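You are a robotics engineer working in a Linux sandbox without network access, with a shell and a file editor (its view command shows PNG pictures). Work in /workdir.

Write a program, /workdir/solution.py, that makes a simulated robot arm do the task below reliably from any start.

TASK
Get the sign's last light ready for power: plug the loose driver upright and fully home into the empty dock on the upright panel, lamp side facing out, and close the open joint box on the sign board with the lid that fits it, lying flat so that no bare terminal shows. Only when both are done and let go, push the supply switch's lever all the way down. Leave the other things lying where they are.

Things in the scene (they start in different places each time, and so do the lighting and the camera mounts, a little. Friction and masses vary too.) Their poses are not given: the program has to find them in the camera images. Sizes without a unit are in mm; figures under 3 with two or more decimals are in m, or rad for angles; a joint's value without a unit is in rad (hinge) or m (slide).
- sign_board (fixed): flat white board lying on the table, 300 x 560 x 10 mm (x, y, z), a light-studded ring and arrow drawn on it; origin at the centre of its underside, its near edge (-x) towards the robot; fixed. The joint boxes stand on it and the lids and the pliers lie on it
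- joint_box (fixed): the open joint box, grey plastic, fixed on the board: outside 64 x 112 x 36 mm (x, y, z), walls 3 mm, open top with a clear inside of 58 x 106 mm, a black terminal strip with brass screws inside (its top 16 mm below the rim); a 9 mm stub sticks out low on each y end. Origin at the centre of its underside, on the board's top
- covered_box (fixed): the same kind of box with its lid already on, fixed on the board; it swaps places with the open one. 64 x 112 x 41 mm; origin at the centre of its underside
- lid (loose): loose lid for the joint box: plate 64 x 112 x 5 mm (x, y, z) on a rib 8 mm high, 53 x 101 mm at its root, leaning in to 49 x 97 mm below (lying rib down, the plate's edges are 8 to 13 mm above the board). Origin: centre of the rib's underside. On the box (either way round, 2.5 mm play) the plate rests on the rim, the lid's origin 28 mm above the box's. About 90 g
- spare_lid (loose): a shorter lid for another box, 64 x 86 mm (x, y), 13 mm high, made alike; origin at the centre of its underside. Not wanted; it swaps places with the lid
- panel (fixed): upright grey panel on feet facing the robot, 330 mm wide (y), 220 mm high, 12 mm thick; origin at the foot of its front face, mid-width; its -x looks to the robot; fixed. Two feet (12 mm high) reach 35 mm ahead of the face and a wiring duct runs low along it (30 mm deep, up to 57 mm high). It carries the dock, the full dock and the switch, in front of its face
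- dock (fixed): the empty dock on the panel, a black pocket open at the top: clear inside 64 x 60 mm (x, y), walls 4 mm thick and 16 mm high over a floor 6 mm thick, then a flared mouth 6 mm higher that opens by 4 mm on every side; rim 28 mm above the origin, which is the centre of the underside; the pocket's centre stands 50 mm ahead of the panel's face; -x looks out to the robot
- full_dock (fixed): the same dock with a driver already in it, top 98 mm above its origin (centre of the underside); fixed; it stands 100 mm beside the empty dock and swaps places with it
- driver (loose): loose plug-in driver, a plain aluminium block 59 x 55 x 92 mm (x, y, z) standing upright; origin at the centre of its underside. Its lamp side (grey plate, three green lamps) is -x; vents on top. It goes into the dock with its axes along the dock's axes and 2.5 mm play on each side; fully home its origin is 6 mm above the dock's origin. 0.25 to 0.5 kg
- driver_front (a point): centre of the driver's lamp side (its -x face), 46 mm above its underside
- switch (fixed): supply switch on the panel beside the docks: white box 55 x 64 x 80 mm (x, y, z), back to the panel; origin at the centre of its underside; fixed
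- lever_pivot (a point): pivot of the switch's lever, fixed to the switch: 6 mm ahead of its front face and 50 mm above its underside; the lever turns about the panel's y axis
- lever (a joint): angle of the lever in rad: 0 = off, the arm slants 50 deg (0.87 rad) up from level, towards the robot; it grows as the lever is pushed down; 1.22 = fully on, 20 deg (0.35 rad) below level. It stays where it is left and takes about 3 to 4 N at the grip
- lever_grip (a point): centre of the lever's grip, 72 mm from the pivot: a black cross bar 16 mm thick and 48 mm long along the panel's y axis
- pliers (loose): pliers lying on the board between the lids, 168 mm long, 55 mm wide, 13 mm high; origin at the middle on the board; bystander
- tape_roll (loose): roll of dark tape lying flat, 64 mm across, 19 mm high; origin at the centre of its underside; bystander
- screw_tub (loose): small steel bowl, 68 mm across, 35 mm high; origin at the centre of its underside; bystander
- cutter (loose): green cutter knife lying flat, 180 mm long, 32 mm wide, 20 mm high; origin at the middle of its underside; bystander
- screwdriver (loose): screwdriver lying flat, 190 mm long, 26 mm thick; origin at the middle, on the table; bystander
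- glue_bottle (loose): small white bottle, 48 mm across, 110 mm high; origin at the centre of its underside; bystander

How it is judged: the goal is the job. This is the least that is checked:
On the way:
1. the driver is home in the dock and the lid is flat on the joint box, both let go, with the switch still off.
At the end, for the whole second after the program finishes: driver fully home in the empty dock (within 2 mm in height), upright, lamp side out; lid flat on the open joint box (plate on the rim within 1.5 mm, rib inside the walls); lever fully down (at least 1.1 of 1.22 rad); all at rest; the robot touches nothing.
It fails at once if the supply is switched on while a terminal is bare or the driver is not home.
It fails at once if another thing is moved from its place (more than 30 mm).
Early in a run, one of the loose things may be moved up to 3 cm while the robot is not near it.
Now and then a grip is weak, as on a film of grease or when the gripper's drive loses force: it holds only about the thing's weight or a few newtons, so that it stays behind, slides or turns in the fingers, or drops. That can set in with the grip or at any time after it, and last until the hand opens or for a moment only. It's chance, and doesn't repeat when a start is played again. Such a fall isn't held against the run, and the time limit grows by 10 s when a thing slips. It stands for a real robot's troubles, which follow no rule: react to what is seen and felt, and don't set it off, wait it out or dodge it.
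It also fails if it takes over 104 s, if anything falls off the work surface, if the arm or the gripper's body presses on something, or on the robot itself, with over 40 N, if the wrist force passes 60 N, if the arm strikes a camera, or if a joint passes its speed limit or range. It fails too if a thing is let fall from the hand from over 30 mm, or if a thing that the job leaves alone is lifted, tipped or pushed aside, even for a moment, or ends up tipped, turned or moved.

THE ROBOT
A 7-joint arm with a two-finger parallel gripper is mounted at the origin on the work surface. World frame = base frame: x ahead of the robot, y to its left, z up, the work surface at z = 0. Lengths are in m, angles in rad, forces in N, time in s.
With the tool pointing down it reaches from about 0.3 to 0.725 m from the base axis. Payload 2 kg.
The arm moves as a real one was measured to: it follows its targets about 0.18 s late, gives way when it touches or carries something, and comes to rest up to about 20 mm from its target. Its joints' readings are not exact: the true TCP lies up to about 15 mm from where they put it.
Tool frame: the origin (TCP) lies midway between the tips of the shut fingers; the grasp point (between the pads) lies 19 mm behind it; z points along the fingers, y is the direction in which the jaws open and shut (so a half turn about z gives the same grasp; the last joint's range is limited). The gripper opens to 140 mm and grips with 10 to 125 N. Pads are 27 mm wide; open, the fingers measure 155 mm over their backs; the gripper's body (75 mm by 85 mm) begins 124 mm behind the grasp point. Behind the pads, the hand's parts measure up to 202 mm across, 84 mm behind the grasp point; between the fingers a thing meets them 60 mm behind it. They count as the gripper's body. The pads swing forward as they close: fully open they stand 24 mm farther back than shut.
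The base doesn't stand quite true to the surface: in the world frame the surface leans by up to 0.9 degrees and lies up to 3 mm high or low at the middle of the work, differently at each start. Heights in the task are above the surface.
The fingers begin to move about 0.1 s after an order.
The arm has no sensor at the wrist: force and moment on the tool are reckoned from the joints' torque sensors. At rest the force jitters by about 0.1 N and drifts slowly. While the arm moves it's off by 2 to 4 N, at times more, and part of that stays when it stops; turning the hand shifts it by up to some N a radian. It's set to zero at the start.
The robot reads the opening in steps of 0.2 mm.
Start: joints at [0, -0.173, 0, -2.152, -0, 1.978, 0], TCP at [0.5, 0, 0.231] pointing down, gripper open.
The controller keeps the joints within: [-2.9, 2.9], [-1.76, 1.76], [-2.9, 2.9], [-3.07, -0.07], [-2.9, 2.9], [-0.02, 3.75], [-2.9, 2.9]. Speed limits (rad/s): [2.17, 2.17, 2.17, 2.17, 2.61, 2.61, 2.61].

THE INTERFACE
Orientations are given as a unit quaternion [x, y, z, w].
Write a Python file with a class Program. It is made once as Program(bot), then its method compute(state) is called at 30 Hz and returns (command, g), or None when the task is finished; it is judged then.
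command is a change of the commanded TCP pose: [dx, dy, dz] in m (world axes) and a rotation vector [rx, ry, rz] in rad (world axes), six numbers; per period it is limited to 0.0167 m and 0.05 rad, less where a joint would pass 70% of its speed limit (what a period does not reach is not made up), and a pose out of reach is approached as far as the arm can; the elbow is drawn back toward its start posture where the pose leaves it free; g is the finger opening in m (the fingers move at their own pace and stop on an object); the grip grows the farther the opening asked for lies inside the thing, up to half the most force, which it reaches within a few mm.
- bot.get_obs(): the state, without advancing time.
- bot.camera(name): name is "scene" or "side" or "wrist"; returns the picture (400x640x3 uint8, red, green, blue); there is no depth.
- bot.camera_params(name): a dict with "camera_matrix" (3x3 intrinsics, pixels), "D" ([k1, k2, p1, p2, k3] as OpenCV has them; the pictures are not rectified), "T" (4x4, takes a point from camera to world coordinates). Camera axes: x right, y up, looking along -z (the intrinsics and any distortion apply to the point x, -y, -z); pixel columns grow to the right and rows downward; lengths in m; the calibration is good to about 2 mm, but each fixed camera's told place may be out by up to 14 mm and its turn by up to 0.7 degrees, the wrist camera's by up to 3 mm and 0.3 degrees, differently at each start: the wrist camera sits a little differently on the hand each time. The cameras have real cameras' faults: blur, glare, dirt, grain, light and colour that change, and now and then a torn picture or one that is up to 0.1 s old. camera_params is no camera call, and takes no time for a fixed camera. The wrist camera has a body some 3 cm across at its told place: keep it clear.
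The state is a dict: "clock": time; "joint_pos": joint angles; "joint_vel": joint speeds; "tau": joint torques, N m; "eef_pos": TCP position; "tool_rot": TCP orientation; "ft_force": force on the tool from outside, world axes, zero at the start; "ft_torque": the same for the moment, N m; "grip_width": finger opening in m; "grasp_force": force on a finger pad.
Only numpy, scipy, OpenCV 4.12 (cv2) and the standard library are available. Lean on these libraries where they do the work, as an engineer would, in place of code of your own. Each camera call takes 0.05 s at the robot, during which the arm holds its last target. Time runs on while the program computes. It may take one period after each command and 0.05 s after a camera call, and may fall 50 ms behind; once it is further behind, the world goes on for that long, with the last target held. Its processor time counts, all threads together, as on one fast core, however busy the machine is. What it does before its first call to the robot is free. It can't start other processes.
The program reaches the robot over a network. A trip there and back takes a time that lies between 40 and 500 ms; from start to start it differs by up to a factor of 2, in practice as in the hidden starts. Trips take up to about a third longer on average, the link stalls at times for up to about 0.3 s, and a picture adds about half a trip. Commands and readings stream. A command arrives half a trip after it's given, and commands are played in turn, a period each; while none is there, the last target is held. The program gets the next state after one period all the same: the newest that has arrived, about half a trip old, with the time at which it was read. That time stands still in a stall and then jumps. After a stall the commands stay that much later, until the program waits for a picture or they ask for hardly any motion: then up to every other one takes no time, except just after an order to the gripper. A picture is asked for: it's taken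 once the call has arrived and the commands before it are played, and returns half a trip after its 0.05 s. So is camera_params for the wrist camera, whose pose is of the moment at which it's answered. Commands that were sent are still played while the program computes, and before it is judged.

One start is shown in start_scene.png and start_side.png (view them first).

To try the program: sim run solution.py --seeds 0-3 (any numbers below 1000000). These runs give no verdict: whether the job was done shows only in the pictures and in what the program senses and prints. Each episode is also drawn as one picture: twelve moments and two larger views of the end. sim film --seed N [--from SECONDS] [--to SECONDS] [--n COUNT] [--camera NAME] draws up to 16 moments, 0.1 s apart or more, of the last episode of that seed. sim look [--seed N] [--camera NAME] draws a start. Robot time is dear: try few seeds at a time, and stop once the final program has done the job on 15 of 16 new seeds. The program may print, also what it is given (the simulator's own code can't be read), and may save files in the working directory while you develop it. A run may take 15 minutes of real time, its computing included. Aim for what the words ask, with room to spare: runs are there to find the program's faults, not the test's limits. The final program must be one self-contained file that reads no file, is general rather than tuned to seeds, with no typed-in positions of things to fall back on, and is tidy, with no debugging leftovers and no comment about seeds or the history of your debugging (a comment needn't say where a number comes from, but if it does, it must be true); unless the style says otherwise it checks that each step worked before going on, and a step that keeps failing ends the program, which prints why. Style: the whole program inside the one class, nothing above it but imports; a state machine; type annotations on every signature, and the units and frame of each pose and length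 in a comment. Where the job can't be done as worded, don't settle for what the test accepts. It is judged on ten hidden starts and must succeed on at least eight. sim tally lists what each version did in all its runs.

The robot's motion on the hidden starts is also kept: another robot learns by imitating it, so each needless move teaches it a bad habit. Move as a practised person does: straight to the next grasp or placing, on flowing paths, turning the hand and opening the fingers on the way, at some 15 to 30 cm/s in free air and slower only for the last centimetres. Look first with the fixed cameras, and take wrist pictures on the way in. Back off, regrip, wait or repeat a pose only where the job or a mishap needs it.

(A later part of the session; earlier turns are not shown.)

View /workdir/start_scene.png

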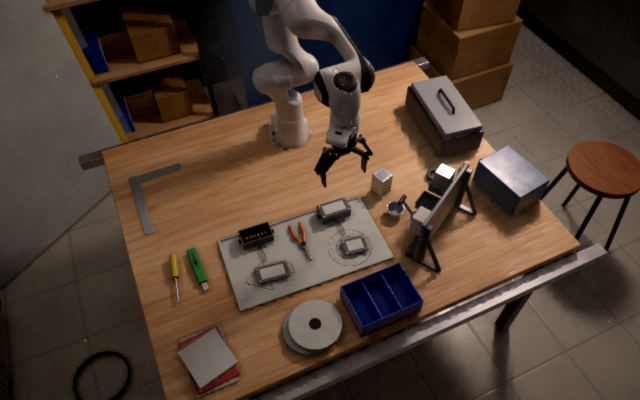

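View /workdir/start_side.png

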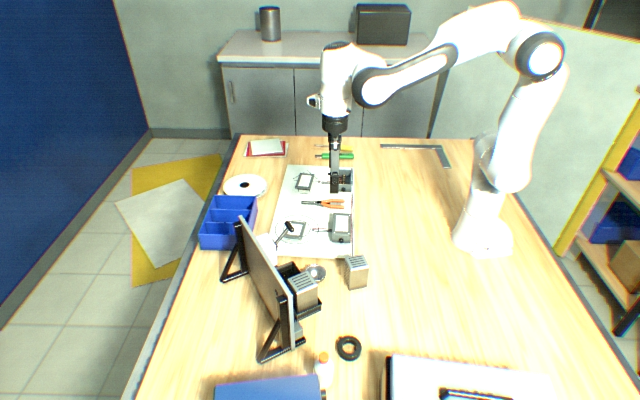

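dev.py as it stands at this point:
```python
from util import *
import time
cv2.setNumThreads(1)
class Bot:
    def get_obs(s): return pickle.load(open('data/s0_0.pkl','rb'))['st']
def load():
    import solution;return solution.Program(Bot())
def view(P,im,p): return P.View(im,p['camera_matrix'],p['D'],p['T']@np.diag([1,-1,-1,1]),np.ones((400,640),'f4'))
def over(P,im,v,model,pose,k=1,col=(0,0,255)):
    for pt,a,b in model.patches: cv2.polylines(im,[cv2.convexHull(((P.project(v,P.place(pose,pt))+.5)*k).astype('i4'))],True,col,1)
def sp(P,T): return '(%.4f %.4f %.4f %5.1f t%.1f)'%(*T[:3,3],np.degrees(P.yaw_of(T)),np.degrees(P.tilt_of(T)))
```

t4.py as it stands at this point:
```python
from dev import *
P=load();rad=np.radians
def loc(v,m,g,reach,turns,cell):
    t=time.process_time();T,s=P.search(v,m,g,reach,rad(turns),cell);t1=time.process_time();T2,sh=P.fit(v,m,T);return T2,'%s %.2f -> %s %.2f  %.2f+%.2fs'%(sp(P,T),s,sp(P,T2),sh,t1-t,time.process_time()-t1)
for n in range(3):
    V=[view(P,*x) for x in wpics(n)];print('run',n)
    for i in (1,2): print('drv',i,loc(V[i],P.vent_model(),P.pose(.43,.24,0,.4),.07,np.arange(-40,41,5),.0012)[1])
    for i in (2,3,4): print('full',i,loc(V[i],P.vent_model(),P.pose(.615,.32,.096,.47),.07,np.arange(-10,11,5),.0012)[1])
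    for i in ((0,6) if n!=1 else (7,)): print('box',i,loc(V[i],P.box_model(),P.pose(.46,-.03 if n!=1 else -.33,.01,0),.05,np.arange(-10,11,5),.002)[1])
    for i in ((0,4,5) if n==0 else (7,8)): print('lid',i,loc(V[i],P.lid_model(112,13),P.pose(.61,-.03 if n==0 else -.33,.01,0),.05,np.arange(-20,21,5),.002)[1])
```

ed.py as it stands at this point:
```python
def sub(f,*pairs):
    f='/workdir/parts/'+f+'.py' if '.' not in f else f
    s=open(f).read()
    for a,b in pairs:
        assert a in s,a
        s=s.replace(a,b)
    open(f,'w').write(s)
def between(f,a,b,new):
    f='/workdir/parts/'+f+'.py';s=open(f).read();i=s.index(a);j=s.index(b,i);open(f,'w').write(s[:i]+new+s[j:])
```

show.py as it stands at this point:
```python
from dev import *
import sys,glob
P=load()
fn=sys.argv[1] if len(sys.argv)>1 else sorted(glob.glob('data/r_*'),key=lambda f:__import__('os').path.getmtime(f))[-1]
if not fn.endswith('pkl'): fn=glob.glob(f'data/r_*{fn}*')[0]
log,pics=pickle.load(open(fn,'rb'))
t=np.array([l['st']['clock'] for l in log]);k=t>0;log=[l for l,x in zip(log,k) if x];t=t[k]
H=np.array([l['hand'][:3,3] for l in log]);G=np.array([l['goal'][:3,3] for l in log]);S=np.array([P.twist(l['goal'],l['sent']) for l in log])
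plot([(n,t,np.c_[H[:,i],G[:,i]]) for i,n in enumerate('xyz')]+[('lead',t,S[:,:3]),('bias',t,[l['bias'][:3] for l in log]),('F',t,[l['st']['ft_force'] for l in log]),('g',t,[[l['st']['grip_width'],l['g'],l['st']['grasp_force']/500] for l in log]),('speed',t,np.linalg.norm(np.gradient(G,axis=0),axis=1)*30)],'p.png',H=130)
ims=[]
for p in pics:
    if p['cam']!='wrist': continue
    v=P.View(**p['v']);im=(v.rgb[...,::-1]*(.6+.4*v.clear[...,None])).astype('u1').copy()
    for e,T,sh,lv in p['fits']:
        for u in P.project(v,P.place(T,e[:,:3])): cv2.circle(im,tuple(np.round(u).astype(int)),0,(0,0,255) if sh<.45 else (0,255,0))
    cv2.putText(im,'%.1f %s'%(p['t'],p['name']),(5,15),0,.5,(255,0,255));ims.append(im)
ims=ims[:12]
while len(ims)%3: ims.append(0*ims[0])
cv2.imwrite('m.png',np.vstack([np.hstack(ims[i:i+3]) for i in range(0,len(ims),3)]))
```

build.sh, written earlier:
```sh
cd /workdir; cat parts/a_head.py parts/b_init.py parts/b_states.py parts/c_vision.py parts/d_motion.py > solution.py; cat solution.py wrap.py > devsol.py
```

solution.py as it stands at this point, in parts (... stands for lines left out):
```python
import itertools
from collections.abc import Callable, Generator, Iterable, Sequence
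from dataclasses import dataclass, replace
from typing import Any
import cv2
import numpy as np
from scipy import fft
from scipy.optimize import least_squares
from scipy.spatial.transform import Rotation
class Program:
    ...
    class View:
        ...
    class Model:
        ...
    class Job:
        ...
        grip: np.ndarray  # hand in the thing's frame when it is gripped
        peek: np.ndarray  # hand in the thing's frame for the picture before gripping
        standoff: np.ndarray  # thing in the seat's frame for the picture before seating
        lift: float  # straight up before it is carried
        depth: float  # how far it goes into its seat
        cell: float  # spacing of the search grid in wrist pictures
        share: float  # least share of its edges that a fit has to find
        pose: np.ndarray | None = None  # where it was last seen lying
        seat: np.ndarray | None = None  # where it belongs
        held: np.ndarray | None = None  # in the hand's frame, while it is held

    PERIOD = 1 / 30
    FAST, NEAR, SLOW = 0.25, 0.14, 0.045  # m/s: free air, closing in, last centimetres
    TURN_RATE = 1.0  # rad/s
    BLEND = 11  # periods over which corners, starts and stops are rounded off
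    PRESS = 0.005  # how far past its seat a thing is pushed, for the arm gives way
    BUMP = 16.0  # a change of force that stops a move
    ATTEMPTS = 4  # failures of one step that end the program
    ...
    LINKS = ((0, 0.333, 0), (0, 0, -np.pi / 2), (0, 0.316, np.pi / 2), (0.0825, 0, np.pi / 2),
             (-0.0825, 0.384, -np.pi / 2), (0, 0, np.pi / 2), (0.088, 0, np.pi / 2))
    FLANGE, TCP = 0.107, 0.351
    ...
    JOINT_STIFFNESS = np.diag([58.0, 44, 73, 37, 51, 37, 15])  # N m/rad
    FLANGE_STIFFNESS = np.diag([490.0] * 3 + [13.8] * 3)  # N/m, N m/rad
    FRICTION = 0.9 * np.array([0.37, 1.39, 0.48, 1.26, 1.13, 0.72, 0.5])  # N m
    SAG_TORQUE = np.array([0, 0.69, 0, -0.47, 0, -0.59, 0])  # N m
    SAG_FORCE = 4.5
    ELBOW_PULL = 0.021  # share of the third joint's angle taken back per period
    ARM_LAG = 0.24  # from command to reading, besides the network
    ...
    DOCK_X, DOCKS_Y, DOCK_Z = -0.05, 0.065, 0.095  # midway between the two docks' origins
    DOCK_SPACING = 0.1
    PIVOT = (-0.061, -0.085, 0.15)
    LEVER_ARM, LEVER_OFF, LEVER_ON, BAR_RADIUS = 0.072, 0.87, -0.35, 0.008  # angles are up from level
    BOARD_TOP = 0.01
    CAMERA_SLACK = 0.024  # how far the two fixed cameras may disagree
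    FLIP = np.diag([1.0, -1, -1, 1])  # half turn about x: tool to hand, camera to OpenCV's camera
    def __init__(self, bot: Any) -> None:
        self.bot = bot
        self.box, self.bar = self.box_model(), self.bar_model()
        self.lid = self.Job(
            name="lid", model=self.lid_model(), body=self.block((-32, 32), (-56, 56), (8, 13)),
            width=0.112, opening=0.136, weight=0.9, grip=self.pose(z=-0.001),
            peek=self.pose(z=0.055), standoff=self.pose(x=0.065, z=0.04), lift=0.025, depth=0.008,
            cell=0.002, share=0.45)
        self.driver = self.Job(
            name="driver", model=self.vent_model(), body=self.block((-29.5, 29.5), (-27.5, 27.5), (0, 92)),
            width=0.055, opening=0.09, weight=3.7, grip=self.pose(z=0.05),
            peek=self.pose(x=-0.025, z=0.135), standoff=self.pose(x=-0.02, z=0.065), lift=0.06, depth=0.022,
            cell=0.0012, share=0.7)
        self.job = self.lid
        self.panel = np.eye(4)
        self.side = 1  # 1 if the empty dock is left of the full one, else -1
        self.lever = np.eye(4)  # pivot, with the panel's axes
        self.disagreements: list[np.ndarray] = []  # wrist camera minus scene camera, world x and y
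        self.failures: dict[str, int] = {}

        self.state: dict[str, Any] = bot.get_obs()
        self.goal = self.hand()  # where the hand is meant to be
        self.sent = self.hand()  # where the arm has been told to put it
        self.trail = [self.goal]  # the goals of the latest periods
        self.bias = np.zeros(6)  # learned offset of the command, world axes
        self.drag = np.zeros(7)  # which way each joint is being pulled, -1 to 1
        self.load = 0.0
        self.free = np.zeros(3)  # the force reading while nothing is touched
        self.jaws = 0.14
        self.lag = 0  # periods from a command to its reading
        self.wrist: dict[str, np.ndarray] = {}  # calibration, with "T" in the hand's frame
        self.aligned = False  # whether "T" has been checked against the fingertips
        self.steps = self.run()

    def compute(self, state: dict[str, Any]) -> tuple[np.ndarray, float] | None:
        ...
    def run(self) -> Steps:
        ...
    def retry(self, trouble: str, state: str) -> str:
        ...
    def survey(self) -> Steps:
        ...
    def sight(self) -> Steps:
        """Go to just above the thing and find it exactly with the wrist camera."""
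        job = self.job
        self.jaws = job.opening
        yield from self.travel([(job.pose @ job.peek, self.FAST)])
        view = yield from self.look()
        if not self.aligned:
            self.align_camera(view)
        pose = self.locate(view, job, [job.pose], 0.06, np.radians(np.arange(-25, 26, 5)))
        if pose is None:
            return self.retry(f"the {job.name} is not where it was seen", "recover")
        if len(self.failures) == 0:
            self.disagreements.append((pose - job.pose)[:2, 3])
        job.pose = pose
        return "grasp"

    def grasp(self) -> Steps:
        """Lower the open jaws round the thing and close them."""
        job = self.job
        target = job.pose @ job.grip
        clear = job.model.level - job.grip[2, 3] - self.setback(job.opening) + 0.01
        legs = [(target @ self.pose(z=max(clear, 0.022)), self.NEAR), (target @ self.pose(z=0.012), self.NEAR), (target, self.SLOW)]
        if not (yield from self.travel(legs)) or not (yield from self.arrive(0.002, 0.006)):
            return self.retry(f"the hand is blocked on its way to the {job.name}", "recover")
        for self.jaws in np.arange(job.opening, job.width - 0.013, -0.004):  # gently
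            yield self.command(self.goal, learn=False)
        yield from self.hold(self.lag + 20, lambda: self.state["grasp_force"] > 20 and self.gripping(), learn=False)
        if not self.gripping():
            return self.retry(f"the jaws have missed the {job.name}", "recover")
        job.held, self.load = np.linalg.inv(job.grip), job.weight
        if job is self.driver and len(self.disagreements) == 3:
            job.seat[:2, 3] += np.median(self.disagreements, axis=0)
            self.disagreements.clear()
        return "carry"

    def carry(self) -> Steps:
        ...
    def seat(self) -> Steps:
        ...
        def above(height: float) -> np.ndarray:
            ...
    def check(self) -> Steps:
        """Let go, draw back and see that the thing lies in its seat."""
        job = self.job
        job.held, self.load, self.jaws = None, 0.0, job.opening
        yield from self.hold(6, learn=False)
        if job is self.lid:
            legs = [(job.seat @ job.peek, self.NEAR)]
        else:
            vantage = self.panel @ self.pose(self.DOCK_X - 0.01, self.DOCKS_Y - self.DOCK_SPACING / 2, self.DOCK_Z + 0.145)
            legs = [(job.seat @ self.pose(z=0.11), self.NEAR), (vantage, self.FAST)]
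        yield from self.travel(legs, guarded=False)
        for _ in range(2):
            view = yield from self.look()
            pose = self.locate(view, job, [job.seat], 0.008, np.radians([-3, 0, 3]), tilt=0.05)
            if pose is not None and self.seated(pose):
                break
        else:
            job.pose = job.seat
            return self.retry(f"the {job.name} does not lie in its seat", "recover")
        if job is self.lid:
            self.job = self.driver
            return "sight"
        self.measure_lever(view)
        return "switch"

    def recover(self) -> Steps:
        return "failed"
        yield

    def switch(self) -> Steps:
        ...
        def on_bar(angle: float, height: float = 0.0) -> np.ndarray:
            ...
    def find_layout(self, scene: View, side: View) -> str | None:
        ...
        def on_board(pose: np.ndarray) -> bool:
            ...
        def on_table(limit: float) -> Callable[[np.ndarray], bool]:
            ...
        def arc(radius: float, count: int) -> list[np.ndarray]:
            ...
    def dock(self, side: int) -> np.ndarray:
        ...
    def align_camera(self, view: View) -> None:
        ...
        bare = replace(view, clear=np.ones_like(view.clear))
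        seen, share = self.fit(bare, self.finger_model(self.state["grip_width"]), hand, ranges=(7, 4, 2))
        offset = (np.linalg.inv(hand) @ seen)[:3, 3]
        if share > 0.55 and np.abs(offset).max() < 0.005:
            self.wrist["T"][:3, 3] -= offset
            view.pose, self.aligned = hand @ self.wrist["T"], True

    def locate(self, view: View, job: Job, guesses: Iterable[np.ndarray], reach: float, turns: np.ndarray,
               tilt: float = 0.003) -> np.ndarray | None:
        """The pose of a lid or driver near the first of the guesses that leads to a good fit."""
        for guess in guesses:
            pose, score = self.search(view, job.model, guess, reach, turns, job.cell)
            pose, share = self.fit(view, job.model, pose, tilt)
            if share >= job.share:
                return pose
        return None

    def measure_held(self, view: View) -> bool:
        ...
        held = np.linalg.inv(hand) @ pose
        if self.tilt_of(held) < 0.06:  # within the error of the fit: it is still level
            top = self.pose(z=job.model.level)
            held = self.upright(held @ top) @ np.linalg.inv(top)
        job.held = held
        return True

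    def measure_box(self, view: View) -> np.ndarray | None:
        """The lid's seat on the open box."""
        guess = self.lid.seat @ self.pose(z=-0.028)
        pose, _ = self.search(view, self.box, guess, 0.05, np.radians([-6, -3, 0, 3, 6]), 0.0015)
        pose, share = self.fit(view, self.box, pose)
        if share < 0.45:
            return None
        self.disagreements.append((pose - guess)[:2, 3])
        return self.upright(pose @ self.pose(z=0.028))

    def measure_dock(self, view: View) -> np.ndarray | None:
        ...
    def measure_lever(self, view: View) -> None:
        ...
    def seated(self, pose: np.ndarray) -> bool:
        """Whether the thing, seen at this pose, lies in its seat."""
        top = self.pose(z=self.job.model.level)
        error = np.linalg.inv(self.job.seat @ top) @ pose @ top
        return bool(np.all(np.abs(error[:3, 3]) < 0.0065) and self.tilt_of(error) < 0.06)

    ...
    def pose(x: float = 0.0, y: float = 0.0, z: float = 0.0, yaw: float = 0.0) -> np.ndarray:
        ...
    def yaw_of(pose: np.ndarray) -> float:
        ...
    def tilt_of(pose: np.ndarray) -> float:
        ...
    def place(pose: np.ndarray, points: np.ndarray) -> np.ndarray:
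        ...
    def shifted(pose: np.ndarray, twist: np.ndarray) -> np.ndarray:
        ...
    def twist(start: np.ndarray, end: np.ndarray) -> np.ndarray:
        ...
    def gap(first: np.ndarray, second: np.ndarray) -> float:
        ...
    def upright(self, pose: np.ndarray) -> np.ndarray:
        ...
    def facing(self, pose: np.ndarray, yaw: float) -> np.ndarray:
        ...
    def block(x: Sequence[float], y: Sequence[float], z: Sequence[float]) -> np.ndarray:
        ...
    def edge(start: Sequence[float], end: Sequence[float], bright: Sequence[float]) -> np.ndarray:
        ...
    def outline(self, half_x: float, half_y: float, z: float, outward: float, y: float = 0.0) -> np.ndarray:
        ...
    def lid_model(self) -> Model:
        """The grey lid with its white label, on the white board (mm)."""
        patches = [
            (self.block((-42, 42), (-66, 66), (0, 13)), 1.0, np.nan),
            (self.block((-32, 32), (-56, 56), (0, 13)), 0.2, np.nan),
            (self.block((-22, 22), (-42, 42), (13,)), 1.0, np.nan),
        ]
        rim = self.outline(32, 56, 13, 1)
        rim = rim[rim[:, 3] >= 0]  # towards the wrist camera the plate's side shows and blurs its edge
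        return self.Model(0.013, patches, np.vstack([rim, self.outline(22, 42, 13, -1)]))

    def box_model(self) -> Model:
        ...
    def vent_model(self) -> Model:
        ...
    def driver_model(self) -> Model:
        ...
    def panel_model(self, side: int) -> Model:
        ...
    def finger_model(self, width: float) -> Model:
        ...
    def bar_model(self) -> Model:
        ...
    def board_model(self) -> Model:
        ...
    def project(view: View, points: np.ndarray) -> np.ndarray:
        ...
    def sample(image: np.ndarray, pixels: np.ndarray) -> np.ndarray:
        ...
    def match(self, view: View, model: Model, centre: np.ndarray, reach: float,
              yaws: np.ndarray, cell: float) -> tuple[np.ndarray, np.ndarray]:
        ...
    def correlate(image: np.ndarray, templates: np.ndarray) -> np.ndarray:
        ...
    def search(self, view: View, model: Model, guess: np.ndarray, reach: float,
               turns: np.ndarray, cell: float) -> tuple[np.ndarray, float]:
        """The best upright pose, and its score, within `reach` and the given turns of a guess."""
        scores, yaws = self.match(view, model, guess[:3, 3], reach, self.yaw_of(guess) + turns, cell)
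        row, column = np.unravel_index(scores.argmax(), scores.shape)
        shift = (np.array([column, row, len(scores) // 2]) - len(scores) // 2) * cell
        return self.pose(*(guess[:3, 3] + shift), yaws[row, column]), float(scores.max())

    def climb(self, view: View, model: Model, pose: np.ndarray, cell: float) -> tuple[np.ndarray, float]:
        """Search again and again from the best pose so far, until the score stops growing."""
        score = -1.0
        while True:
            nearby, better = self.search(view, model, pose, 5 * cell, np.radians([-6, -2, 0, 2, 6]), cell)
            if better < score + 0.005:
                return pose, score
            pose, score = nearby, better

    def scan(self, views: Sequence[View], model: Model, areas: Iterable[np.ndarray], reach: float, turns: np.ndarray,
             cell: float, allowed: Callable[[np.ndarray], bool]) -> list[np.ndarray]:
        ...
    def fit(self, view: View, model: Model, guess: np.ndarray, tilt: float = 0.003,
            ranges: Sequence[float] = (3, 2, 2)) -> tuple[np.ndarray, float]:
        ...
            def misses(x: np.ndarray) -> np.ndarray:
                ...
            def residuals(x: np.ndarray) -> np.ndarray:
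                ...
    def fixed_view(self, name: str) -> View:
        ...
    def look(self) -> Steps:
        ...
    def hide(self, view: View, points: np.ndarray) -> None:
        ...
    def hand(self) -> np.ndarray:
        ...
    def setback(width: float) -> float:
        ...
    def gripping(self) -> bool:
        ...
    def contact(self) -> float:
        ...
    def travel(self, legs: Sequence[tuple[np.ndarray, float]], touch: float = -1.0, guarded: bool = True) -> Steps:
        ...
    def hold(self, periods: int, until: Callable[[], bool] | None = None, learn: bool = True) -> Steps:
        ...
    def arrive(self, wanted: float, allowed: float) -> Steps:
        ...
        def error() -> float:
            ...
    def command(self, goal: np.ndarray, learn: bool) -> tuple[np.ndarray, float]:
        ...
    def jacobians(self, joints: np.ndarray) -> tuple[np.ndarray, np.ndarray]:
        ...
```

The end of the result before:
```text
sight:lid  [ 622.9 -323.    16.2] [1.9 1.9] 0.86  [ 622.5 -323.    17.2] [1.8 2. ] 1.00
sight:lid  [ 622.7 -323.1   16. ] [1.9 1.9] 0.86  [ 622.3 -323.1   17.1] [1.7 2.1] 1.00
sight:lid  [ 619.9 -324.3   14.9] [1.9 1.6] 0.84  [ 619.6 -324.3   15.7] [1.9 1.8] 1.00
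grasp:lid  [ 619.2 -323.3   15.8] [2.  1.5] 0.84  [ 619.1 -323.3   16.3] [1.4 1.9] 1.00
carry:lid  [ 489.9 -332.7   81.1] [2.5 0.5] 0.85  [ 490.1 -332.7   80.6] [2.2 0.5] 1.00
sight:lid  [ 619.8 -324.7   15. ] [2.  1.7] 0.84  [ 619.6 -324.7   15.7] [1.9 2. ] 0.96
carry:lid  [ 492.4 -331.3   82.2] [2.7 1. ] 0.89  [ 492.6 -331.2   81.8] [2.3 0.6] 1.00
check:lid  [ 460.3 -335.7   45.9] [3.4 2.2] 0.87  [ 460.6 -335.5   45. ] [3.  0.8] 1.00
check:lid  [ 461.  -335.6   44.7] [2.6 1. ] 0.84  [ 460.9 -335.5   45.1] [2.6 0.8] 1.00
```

```bash
cd /workdir; cat > t4.py <<'E'
from dev import *
P=load();rad=np.radians
def loc(v,m,g,reach,turns,cell):
    T,s=P.search(v,m,g,reach,rad(turns),cell);T2,sh=P.fit(v,m,T,.1);return '%s %s %.1f %.2f'%((P.place(T2,np.array([0,0,m.level]))*1e3-[0,0,m.level*1e3]).round(1),np.degrees(T2[:2,2]).round(1),np.degrees(P.yaw_of(T2)),sh)
for n in range(3):
    V=[view(P,*x) for x in wpics(n)];print('run',n)
    for i in (1,2): print('drv',i,loc(V[i],P.vent_model(),P.pose(.43,.24,0,.4),.07,np.arange(-40,41,5),.0012))
    for i in ((2,3),(2,),(2,3,4))[n]: print('full',i,loc(V[i],P.vent_model(),P.pose(.615,.32,.1,.47),.07,np.arange(-10,11,5),.0012))
    for i in ((0,6) if n!=1 else (7,)): print('box',i,loc(V[i],P.box_model(),P.pose(.46,-.03 if n!=1 else -.33,.013,0),.05,np.arange(-10,11,3),.0015))
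    for i in ((0,4,5) if n==0 else (7,8)): print('lid',i,loc(V[i],P.lid_model(),P.pose(.61,-.03 if n==0 else -.33,.01,0),.05,np.arange(-20,21,5),.002))
    if n:
      for i in (0,6): print('cov',i,loc(V[i],P.lid_model(),P.pose(.46,-.03,.04,0),.05,np.arange(-20,21,5),.002)) if n==1 else 0
    if n!=1: print('cov',loc(V[7],P.lid_model(),P.pose(.46,-.33,.04,0),.05,np.arange(-20,21,5),.002))
E
python3 t4.py
```

```text
run 0
drv 1 [409.9 218.8   3.3] [-2.3 -0. ] 19.4 1.00
drv 2 [408.2 218.3   1.6] [-0.2 -0.4] 19.3 1.00
full 2 [636.  268.7 104.7] [-1.5 -1.3] 30.8 0.83
full 3 [634.6 268.1 104.6] [-0.1  0.5] 29.9 0.82
box 0 [456.8 -31.3  13.1] [-0.4  0.2] -2.1 0.75
box 6 [455.9 -28.2  13.2] [-1.2  0.8] -2.0 0.74
lid 0 [622.1 -29.7  10.8] [1.1 0.7] -6.3 0.74
lid 4 [619.4 -30.8   8. ] [-0.3  1.2] -6.3 0.73
lid 5 [619.7 -24.5  11.7] [ 1.4 -0.5] -5.7 0.78
cov [ 446.9 -325.1   36. ] [4.  1.1] -2.0 0.89
run 1
drv 1 [410.5 235.8   4.5] [-1.8  2.5] 6.1 1.00
drv 2 [427.9 226.5   3. ] [ 0.3 -1.4] 5.8 1.00
full 2 [630.9 281.5 103.4] [-2.  -1.2] 27.2 1.00
box 7 [ 460.7 -335.4   19. ] [-0.3  1.8] -2.9 0.86
lid 7 [ 621.6 -325.3   14.4] [1.3 1.5] 13.2 0.87
lid 8 [ 620.1 -325.1   15.1] [1.6 2. ] 13.1 0.84
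cov 0 [473.6 -38.   41.2] [1.4 1.9] -3.2 0.84
cov 6 [472.4 -34.6  42.5] [3.8 1.4] -3.0 0.82
run 2
drv 1 [400.5 291.6   8.7] [-1.3  0.1] 35.3 0.88
drv 2 [428.4 280.6   7.3] [-0.4  1.4] 35.3 1.00
full 2 [589.8 367.2 106.9] [-1.5  0.3] 24.9 1.00
full 3 [588.6 366.8 106.7] [-1.6 -1.4] 24.8 0.87
full 4 [589.7 367.9 103.4] [-0.9  0.6] 24.9 1.00
box 0 [467.3 -40.1  10.1] [-2.6  9.9] -1.4 0.69
box 6 [466.4 -38.4  20.4] [0.2 0.9] -1.3 0.75
lid 7 [ 621.6 -335.7   18.5] [1.  1.1] -17.0 0.73
lid 8 [ 621.  -335.2   18.7] [ 1.7 -0.2] -16.7 0.64
cov [ 454.7 -346.7   46.9] [-0.6  3.1] -1.3 0.68
```

```bash
cd /workdir; python3 - <<'E'
from ed import *
between('c_vision','        """The best upright pose, and its score','    def climb(','''        """The best pose, and its score, within `reach` and the given turns of a guess, whose lean it keeps."""
        top, yaw = guess @ self.pose(z=model.level), self.yaw_of(guess)
        scores, yaws = self.match(view, model, top[:3, 3] - (0, 0, model.level), reach, yaw + turns, cell)
        row, column = np.unravel_index(scores.argmax(), scores.shape)
        dx, dy = (np.array([column, row]) - len(scores) // 2) * cell
        top = self.shifted(top, np.array([dx, dy, 0, 0, 0, yaws[row, column] - yaw]))
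        return top @ self.pose(z=-model.level), float(scores.max())

''')
sub('c_vision',("self.outline(22, 42, 13, -1)","self.outline(21.8, 42, 13, -1)"))
sub('b_init',("z=-0.001)","z=-0.0035)"),("cell=0.002, share=0.45","cell=0.002, share=0.55, tilt=0.05"),("share=0.7)","share=0.7, tilt=0.003)"),
("        pose: np.ndarray | None","        tilt: float  # how far a fit is free to lean it: the lid's label shows its tilt well, the vents do not\n        pose: np.ndarray | None"))
between('b_states',"    def locate(","    def measure_box(",'''    def locate(self, view: View, job: Job, guesses: Iterable[np.ndarray], reach: float, turns: np.ndarray) -> np.ndarray | None:
        """The pose of a lid or driver near the first of the guesses that leads to a good fit."""
        for guess in guesses:
            rough, _ = self.search(view, job.model, guess, reach, turns, job.cell)
            pose, share = self.fit(view, job.model, rough, 0.1, (4, 3, 2))
            if self.tilt_of(np.linalg.inv(rough) @ pose) < 0.08 and job.tilt < 0.05:
                pose, share = self.fit(view, job.model, rough, job.tilt)
            if share >= job.share:
                return pose
        return None

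    def measure_held(self, view: View) -> bool:
        """Update how the thing sits in the hand."""
        job, hand = self.job, self.hand()
        guesses = [hand @ job.held @ self.pose(z=-slid) for slid in (0.0, 0.012, 0.024)]
        pose = self.locate(view, job, guesses, 0.015, np.radians([-3, 0, 3]))
        if pose is not None:
            job.held = np.linalg.inv(hand) @ pose
        return pose is not None

''')
sub('b_states',("np.radians([-3, 0, 3]), tilt=0.05)","np.radians([-3, 0, 3]))"),
("return self.upright(pose @ self.pose(z=0.028))","return pose @ self.pose(z=0.028)"),
('''        if len(self.failures) == 0:
            self.disagreements.append((pose - job.pose)[:2, 3])
''','''        if not self.failures:
            self.disagreements.append((pose - job.pose)[:2, 3])
            if job is self.lid:  # the box stands on the same board
                turn = self.yaw_of(job.seat) - self.yaw_of(pose)
                job.seat[:3, :3] = (pose @ self.pose(yaw=turn))[:3, :3]
                job.seat[:3, 3] += (pose - job.pose)[:3, 3] * (0.5, 0.5, 1.0)
'''),
("self.disagreements.append((pose - guess)[:2, 3])","self.disagreements.append((pose - guess)[:2, 3] + 0.5 * self.disagreements[0])"),
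('''        return "failed"
        yield
''','''        job = self.job
        job.held, self.load, self.jaws = None, 0.0, job.opening
        yield from self.hold(6, learn=False)
        rise = max((job.pose @ job.peek)[2, 3] - self.goal[2, 3], 0.0)
        yield from self.travel([(self.pose(z=rise) @ self.goal, self.NEAR)], guarded=False)
        return "sight"
'''),
("self.tilt_of(error) < 0.06","self.tilt_of(error) < 0.07"))
sub('b_init',("standoff=self.pose(x=0.065, z=0.04)","standoff=self.pose(x=0.07, z=0.035)"))
E
sh build.sh; sim run devsol.py --seeds 4; python3 show.py
```

View /workdir/p.png

View /workdir/m.png

```text
seed 4: ran (44.23 s, 0.63 s of it while the program computed)
  peaks (forces smoothed over 0.04 s; joint_speed as a share of its limit): {'wrist_N': 13.62, 'joint_speed': 0.52}
  printed:
    LOG data/r_219768819.pkl
    lag 10 lid (592.0 -317.0 10.0 y15.0 t0.0) box (432.0 -329.0 38.0 y-2.0 t0.0) drv (376.6 242.6 0.0 y12.0 t0.0) dock (556.0 375.5 101.0 y27.3 t0.0) 1
      3.1 sight:lid fit n62 (594.9 -319.1 63.5 y14.8 t0.5) sh 0.74 inhand (-1.1 -1.5 -1.4 y0.2 t0.0)
      3.1 sight:lid fit n148 (620.7 -322.9 16.3 y13.4 t2.0) sh 0.84 inhand (22.7 -11.3 -48.8 y-1.3 t2.0)
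       close Fz max 2.6 w 110.4 err [ 1.7 -0.7  1.3]
      7.5 carry:lid fit n148 (514.8 -334.2 77.0 y-1.9 t1.4) sh 0.94 inhand (-1.5 0.2 1.6 y0.3 t0.3)
      7.5 carry:lid fit n252 (460.8 -335.2 20.2 y-2.9 t1.9) sh 0.84 inhand (-54.1 -1.8 -56.4 y-0.6 t0.5)
       seat end err mm [ 0.5  1.7 -1.6] F [-0.4  2.4  7. ]
     10.9 check:lid fit n148 (459.6 -334.8 49.6 y-3.4 t5.2) sh 0.80 inhand (-4.6 -1.3 -58.1 y-0.2 t4.1)
     14.2 sight:driver fit n140 (432.5 229.7 6.9 y6.5 t2.0) sh 1.00 inhand (77.8 -22.8 -126.2 y-5.6 t2.0)
     14.2 sight:driver fit n140 (429.0 229.9 7.7 y6.5 t0.1) sh 1.00 inhand (74.4 -21.9 -125.4 y-5.7 t0.1)
       close Fz max 1.6 w 53.6 err [-0.6  1.  -1.6]
     18.6 carry:driver fit n140 (570.6 363.2 164.1 y26.7 t2.9) sh 0.99 inhand (3.4 -0.5 -49.0 y-0.1 t2.8)
     18.6 carry:driver fit n140 (578.1 367.6 164.5 y26.8 t0.3) sh 0.71 inhand (12.1 0.0 -48.5 y0.0 t0.0)
     18.6 carry:driver fit n140 (630.5 282.3 103.9 y26.4 t0.4) sh 0.79 inhand (20.3 -100.0 -108.7 y-0.3 t0.6)
     18.6 carry:driver fit n140 (629.6 282.6 104.4 y26.4 t0.0) sh 0.79 inhand (19.7 -99.4 -108.2 y-0.4 t0.3)
    20.6 s: the driver has caught on the rim (1 of 4)
       seat end err mm [ 1.   0.3 21.8] F [-0.3 -0.5 14.1]
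     22.2 carry:driver fit n140 (570.0 364.1 170.7 y26.1 t2.7) sh 0.99 inhand (3.2 -0.5 -48.9 y-0.1 t2.7)
     22.2 carry:driver fit n140 (566.0 362.6 171.3 y26.1 t0.2) sh 1.00 inhand (-1.0 -0.0 -48.3 y-0.0 t0.1)
     22.2 carry:driver fit n140 (630.3 282.7 103.4 y26.5 t0.8) sh 0.85 inhand (21.5 -100.1 -116.4 y0.4 t0.8)
     22.2 carry:driver fit n140 (628.8 282.5 103.7 y26.4 t0.0) sh 0.86 inhand (20.1 -99.5 -116.0 y0.2 t0.1)
       seat end err mm [1.3 1.  0.8] F [-0.  -0.4  2.9]
     26.5 check:driver fit n140 (590.4 369.9 103.3 y26.0 t2.8) sh 1.00 inhand (15.8 96.8 -140.1 y-0.4 t2.8)
     26.5 check:driver fit n140 (586.4 374.3 99.8 y26.3 t0.0) sh 0.73 inhand (14.2 102.5 -143.6 y-0.2 t0.1)
       lever in panel (-66.4 -82.3 150.0 y-0.0 t0.0)
    31.2 s: the lever was not felt to reach its stop (1 of 4)
       switch end err mm [-77.2   0.1 -25.5] F [-3.1 -3.1  8.2]
    35.0 s: the lever was not felt to reach its stop (2 of 4)
       switch end err mm [-68.8   0.7 -24.8] F [-2.7 -1.5 17.1]
    38.8 s: the lever was not felt to reach its stop (3 of 4)
       switch end err mm [-67.9  -0.4 -24.8] F [-0.4 -1.1 16.9]
    42.7 s: the lever was not felt to reach its stop (4 of 4)
       switch end err mm [-67.5  -0.1 -24.7] F [-3.1 -1.2 12.5]
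    Gave up.
seed 4 drawn, picture: /workdir/pics/film_9_4.png
1 run
```

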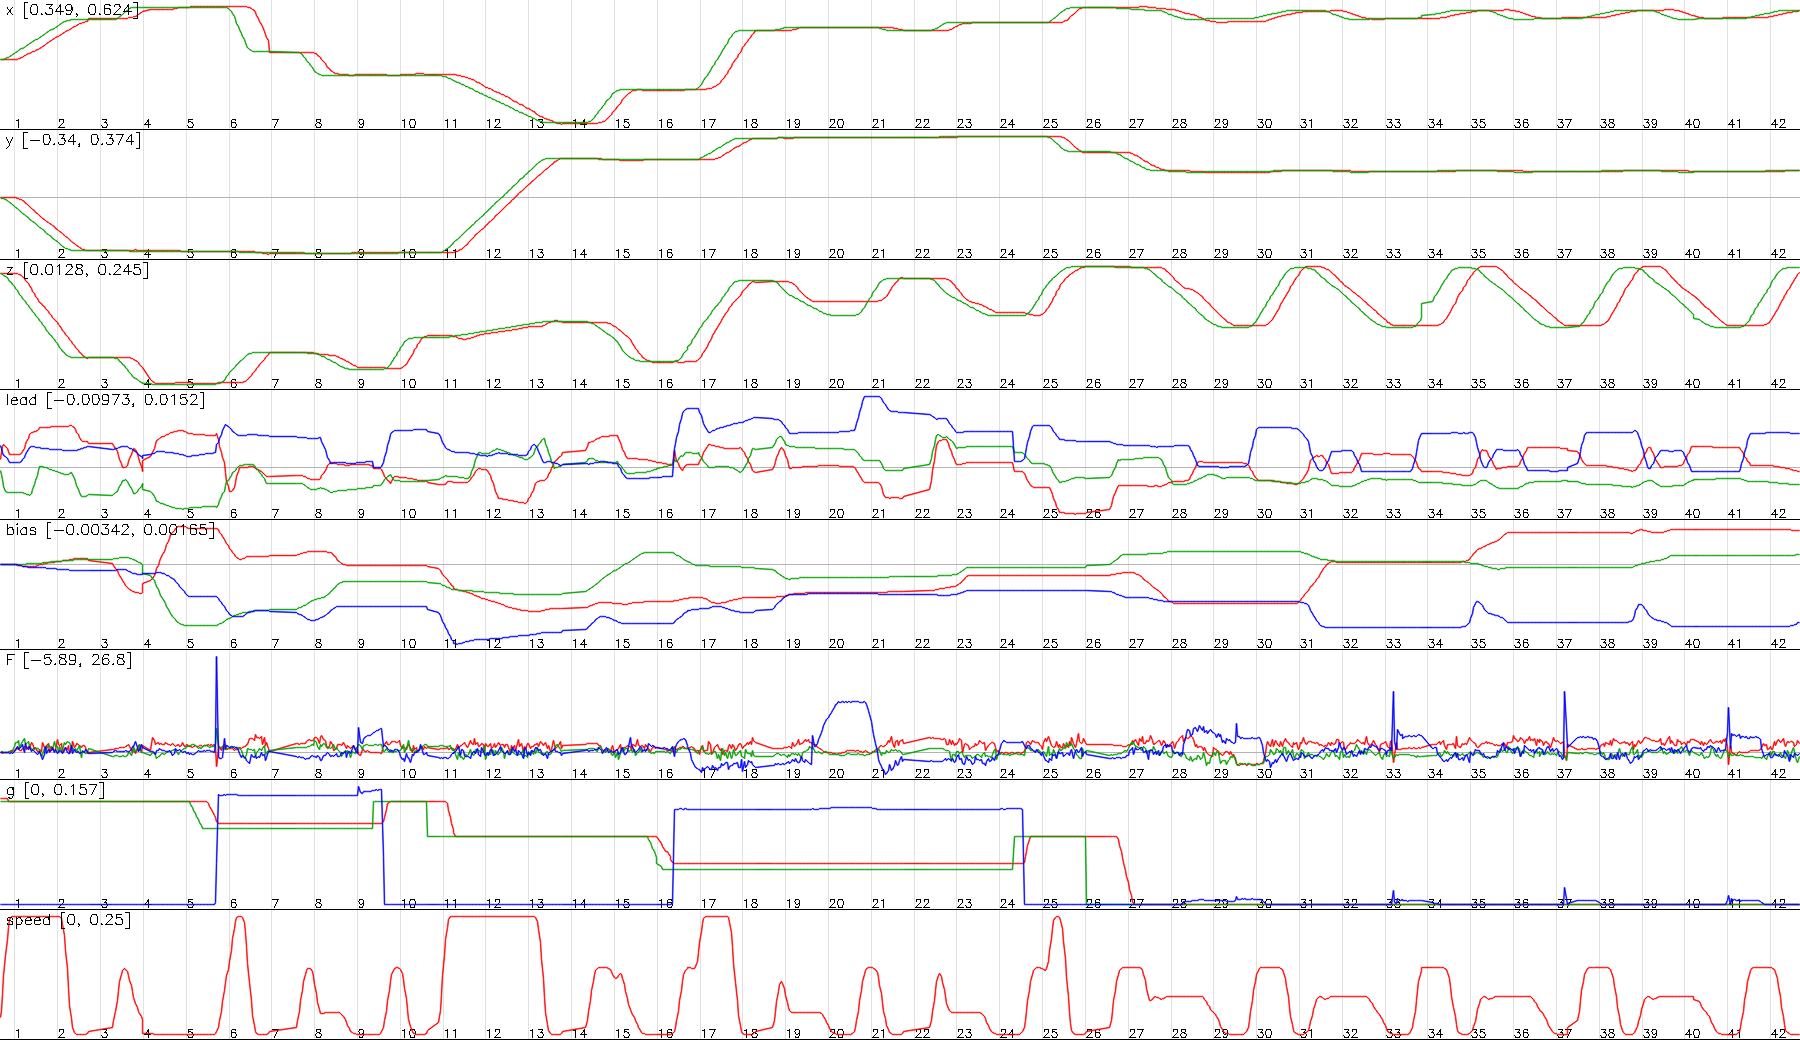

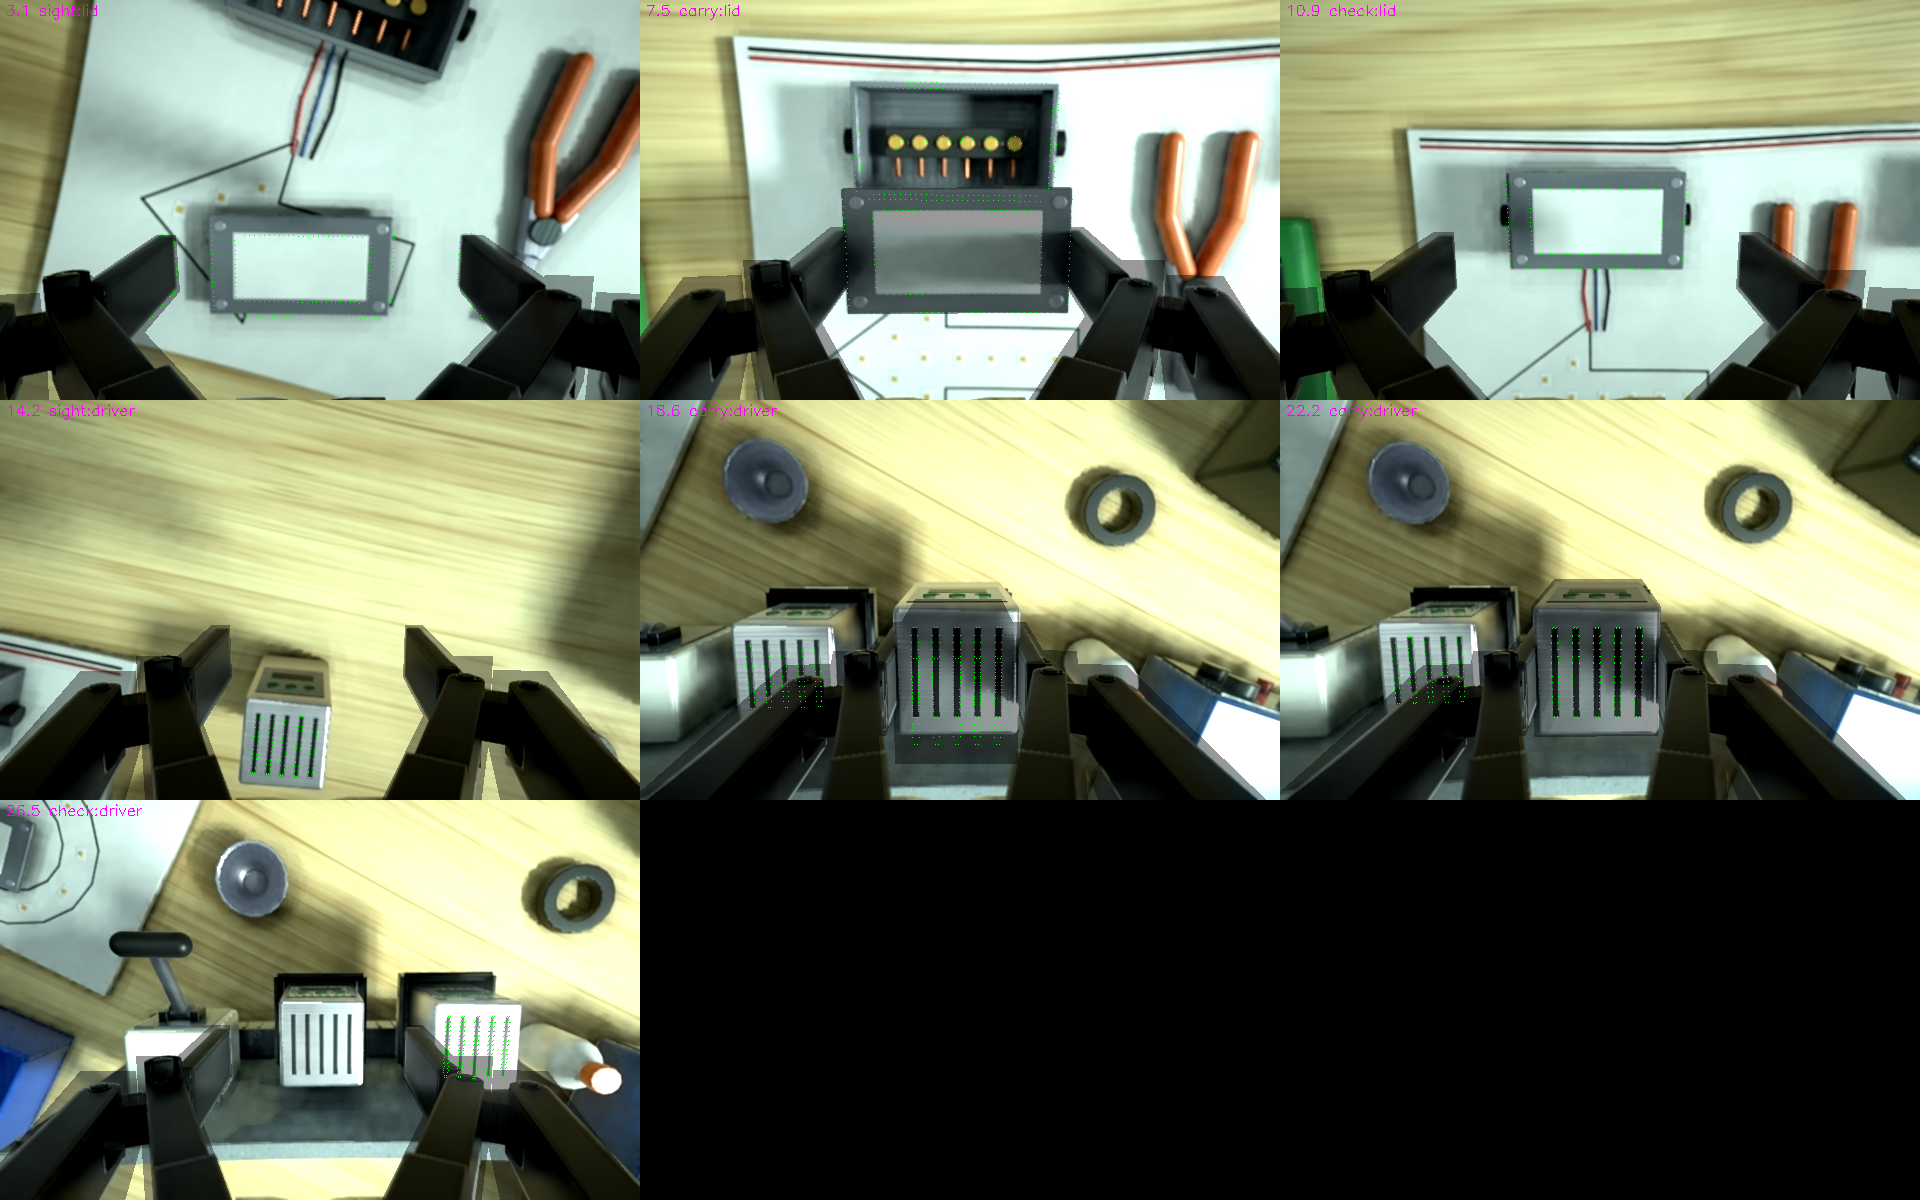

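```bash
cd /workdir; cat > t9.py <<'E'
from dev import *
import glob
P=load()
log,pics=pickle.load(open(glob.glob('data/r_219768819*')[0],'rb'))
for l in log:
    s=l['st']
    if 27.9<s['clock']<29.8 and int(s['clock']*30)%3==0: print('%.2f'%s['clock'],(P.pose(yaw=-.461)@l['hand'])[:3,3]*1e3,s['ft_force'].round(1),s['grip_width'])
p=pics[-1];v=P.View(**p['v']);T=p['fits'][0][1]
T0=P.fit(v,P.driver.model,P.search(v,P.driver.model,P.pose(.6288,.2825,.1037,.461),.01,np.zeros(1),.001)[0],ranges=(6,3,2))[0];print(sp(P,T0),(P.pose(yaw=-.461)@T0)[:3,3])
ar=np.linspace(0,2*np.pi,32,endpoint=False);r=np.c_[np.cos(ar),np.sin(ar),0*ar]
E=np.vstack([np.c_[(8*r+np.outer(np.sign(r[:,1]+1e-6),[0,16,0]))/1e3,r]]+[P.edge((8*s,-15,0),(8*s,15,0),(s,0,0)) for s in (-1,1)])
g,sc=P.search(v,P.bar,T0@P.pose(-.06,-.1,.1),.02,np.zeros(1),.001);B,sh=P.fit(v,P.Model(0,[],E),g,ranges=(5,3,2));print(sc,sh,sp(P,np.linalg.inv(T0)@B))
for p in pics[5:]:
    v=P.View(**p['v']);v.clear[150:,260:380]=1
    for e,T,sh,lv in p['fits'][::2]:
        for dx in (0,.004):
          g,sc=P.search(v,P.driver.model,P.upright(T@P.pose(z=.092))@P.pose(dx,0,-.092+dx),.015,np.radians([-3,0,3]),.0012)
          print(p['name'],'%.2f'%sc,sp(P,g),*[sp(P,a)+'%.2f'%b for a,b in (P.fit(v,P.driver.model,g),P.fit(v,P.driver.model,g,ranges=(6,3,2)))])
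v=P.View(**pics[-1]['v']);cv2.imwrite('m.png',cv2.resize(v.rgb[110:300,90:390,::-1],None,fx=4,fy=4,interpolation=cv2.INTER_CUBIC))
E
python3 t9.py
```

View /workdir/pics/film_9_4.png

```text
27.93 [ 626.3047 -125.3672  232.9928] [ 1.8 -0.6  2.4] 0.0
28.00 [ 625.6248 -125.1989  226.8792] [ 2.4 -1.4  1.9] 0.0
28.02 [ 625.3761 -125.1232  224.6562] [ 3.  -0.7  0.4] 0.0
28.13 [ 623.5157 -124.9047  214.9085] [2.8 0.  0.1] 0.0
28.20 [ 621.5568 -124.6418  209.405 ] [ 3.8 -0.9 -0.7] 0.0
28.23 [ 620.3562 -124.4576  206.8945] [ 4.4 -1.1  0.1] 0.0
28.33 [ 616.1754 -124.0486  201.1614] [ 4.2 -0.8  4.1] 0.0
28.43 [ 614.7344 -123.9879  199.5592] [ 4.3 -2.1  6.3] 0.0
28.50 [ 613.2236 -123.9623  197.8868] [ 4.2 -2.3  5.2] 0.0
28.53 [ 612.1337 -123.9652  196.6492] [ 3.8 -1.9  6.7] 0.0
28.60 [ 609.4233 -123.9891  193.3672] [ 2.2 -1.8  6.4] 0.0
28.62 [ 608.2845 -123.9964  191.8865] [ 1.5 -0.7  5.9] 0.0
28.70 [ 604.7154 -124.0394  186.721 ] [ 1.8 -1.9  6.9] 0.0
28.73 [ 603.1113 -124.0591  184.0792] [ 1.4 -1.2  6.1] 0.0
28.83 [ 598.7042 -124.0889  175.4776] [ 0.2 -3.5  6.3] 0.0
28.93 [ 595.6171 -124.0722  166.7984] [-0.7 -1.5  6.5] 0.0
29.00 [ 594.1746 -124.0621  160.9327] [1.5 0.1 5.5] 0.0
29.03 [ 593.6417 -124.0661  157.9847] [ 0.8 -0.8  5. ] 0.0
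29.10 [ 592.9346 -124.0462  152.0934] [0.2 0.2 5.2] 0.0
29.13 [ 592.7596 -124.0404  149.2019] [-0.5 -1.6  4.5] 0.0
29.20 [ 592.7449 -124.0041  143.671 ] [-0.9 -2.2  2.9] 0.0
29.23 [ 592.8292 -123.9899  141.7206] [-0.4 -2.2  3.4] 0.0
29.30 [ 593.339  -123.9453  136.4259] [ 0.4 -3.3  3.9] 0.0
29.33 [ 593.6301 -123.9343  134.3752] [ 0.2 -2.2  3.3] 0.0
29.40 [ 594.2688 -123.9012  130.9322] [ 0.4 -1.1  3.1] 0.0
29.43 [ 594.5699 -123.8858  129.5665] [-0.6 -1.3  2.9] 0.0
29.50 [ 595.0667 -123.8624  127.5858] [-1.5 -2.1  2.7] -0.0
29.53 [ 595.152  -123.8554  127.2516] [-3.1 -3.1  8.2] 0.0
29.63 [ 595.1811 -123.8794  127.4055] [-3.3 -2.9  4.1] -0.0
29.70 [ 595.1778 -123.8954  127.4047] [-3.3 -3.2  4.1] -0.0
29.73 [ 595.1763 -123.8958  127.4013] [-3.1 -3.1  4.1] -0.0
(0.6297 0.2834 0.1017  26.7 t0.0) [ 0.69   -0.0263  0.1017]
0.8068874478340149 0.9807692307692307 (-0.0646 -0.0996 0.1029   0.1 t0.0)
sight:driver 0.77 (0.4292 0.2299 0.0068   6.5 t0.0) (0.4290 0.2299 0.0077   6.5 t0.1)1.00 (0.4290 0.2299 0.0077   6.5 t0.1)1.00
sight:driver 0.73 (0.4284 0.2303 0.0108   6.5 t0.0) (0.4290 0.2299 0.0077   6.5 t0.1)1.00 (0.4290 0.2299 0.0077   6.5 t0.1)1.00
carry:driver 0.63 (0.5664 0.3612 0.1639  26.7 t0.0) (0.5664 0.3612 0.1647  26.8 t0.1)1.00 (0.5665 0.3612 0.1647  26.8 t0.2)1.00
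carry:driver 0.60 (0.5628 0.3594 0.1679  26.7 t0.0) (0.5639 0.3600 0.1638  26.7 t0.0)0.86 (0.5665 0.3612 0.1647  26.8 t0.2)1.00
carry:driver 0.45 (0.6298 0.2825 0.1039  26.4 t0.0) (0.6296 0.2826 0.1044  26.4 t0.0)0.79 (0.6296 0.2826 0.1044  26.4 t0.0)0.79
carry:driver 0.45 (0.6286 0.2843 0.1079  26.4 t0.0) (0.6295 0.2826 0.1045  26.4 t0.0)0.77 (0.6296 0.2826 0.1045  26.4 t0.0)0.79
carry:driver 0.63 (0.5658 0.3627 0.1706  26.1 t0.0) (0.5659 0.3627 0.1713  26.1 t0.1)1.00 (0.5659 0.3627 0.1713  26.1 t0.2)1.00
carry:driver 0.60 (0.5622 0.3609 0.1746  26.1 t0.0) (0.5633 0.3615 0.1704  26.1 t0.0)0.86 (0.5659 0.3627 0.1713  26.1 t0.1)1.00
carry:driver 0.45 (0.6291 0.2825 0.1034  26.5 t0.0) (0.6288 0.2825 0.1038  26.4 t0.0)0.86 (0.6288 0.2825 0.1037  26.4 t0.0)0.86
carry:driver 0.45 (0.6278 0.2842 0.1074  26.5 t0.0) (0.6288 0.2825 0.1038  26.4 t0.0)0.85 (0.6289 0.2825 0.1037  26.3 t0.0)0.85
check:driver 0.19 (0.5881 0.3728 0.1032  26.0 t0.0) (0.5870 0.3748 0.0982  26.5 t0.0)1.00 (0.5870 0.3748 0.0981  26.5 t0.0)1.00
check:driver 0.17 (0.5869 0.3709 0.1072  26.0 t0.0) (0.5870 0.3748 0.0981  26.5 t0.0)1.00 (0.5870 0.3748 0.0981  26.5 t0.0)1.00
```

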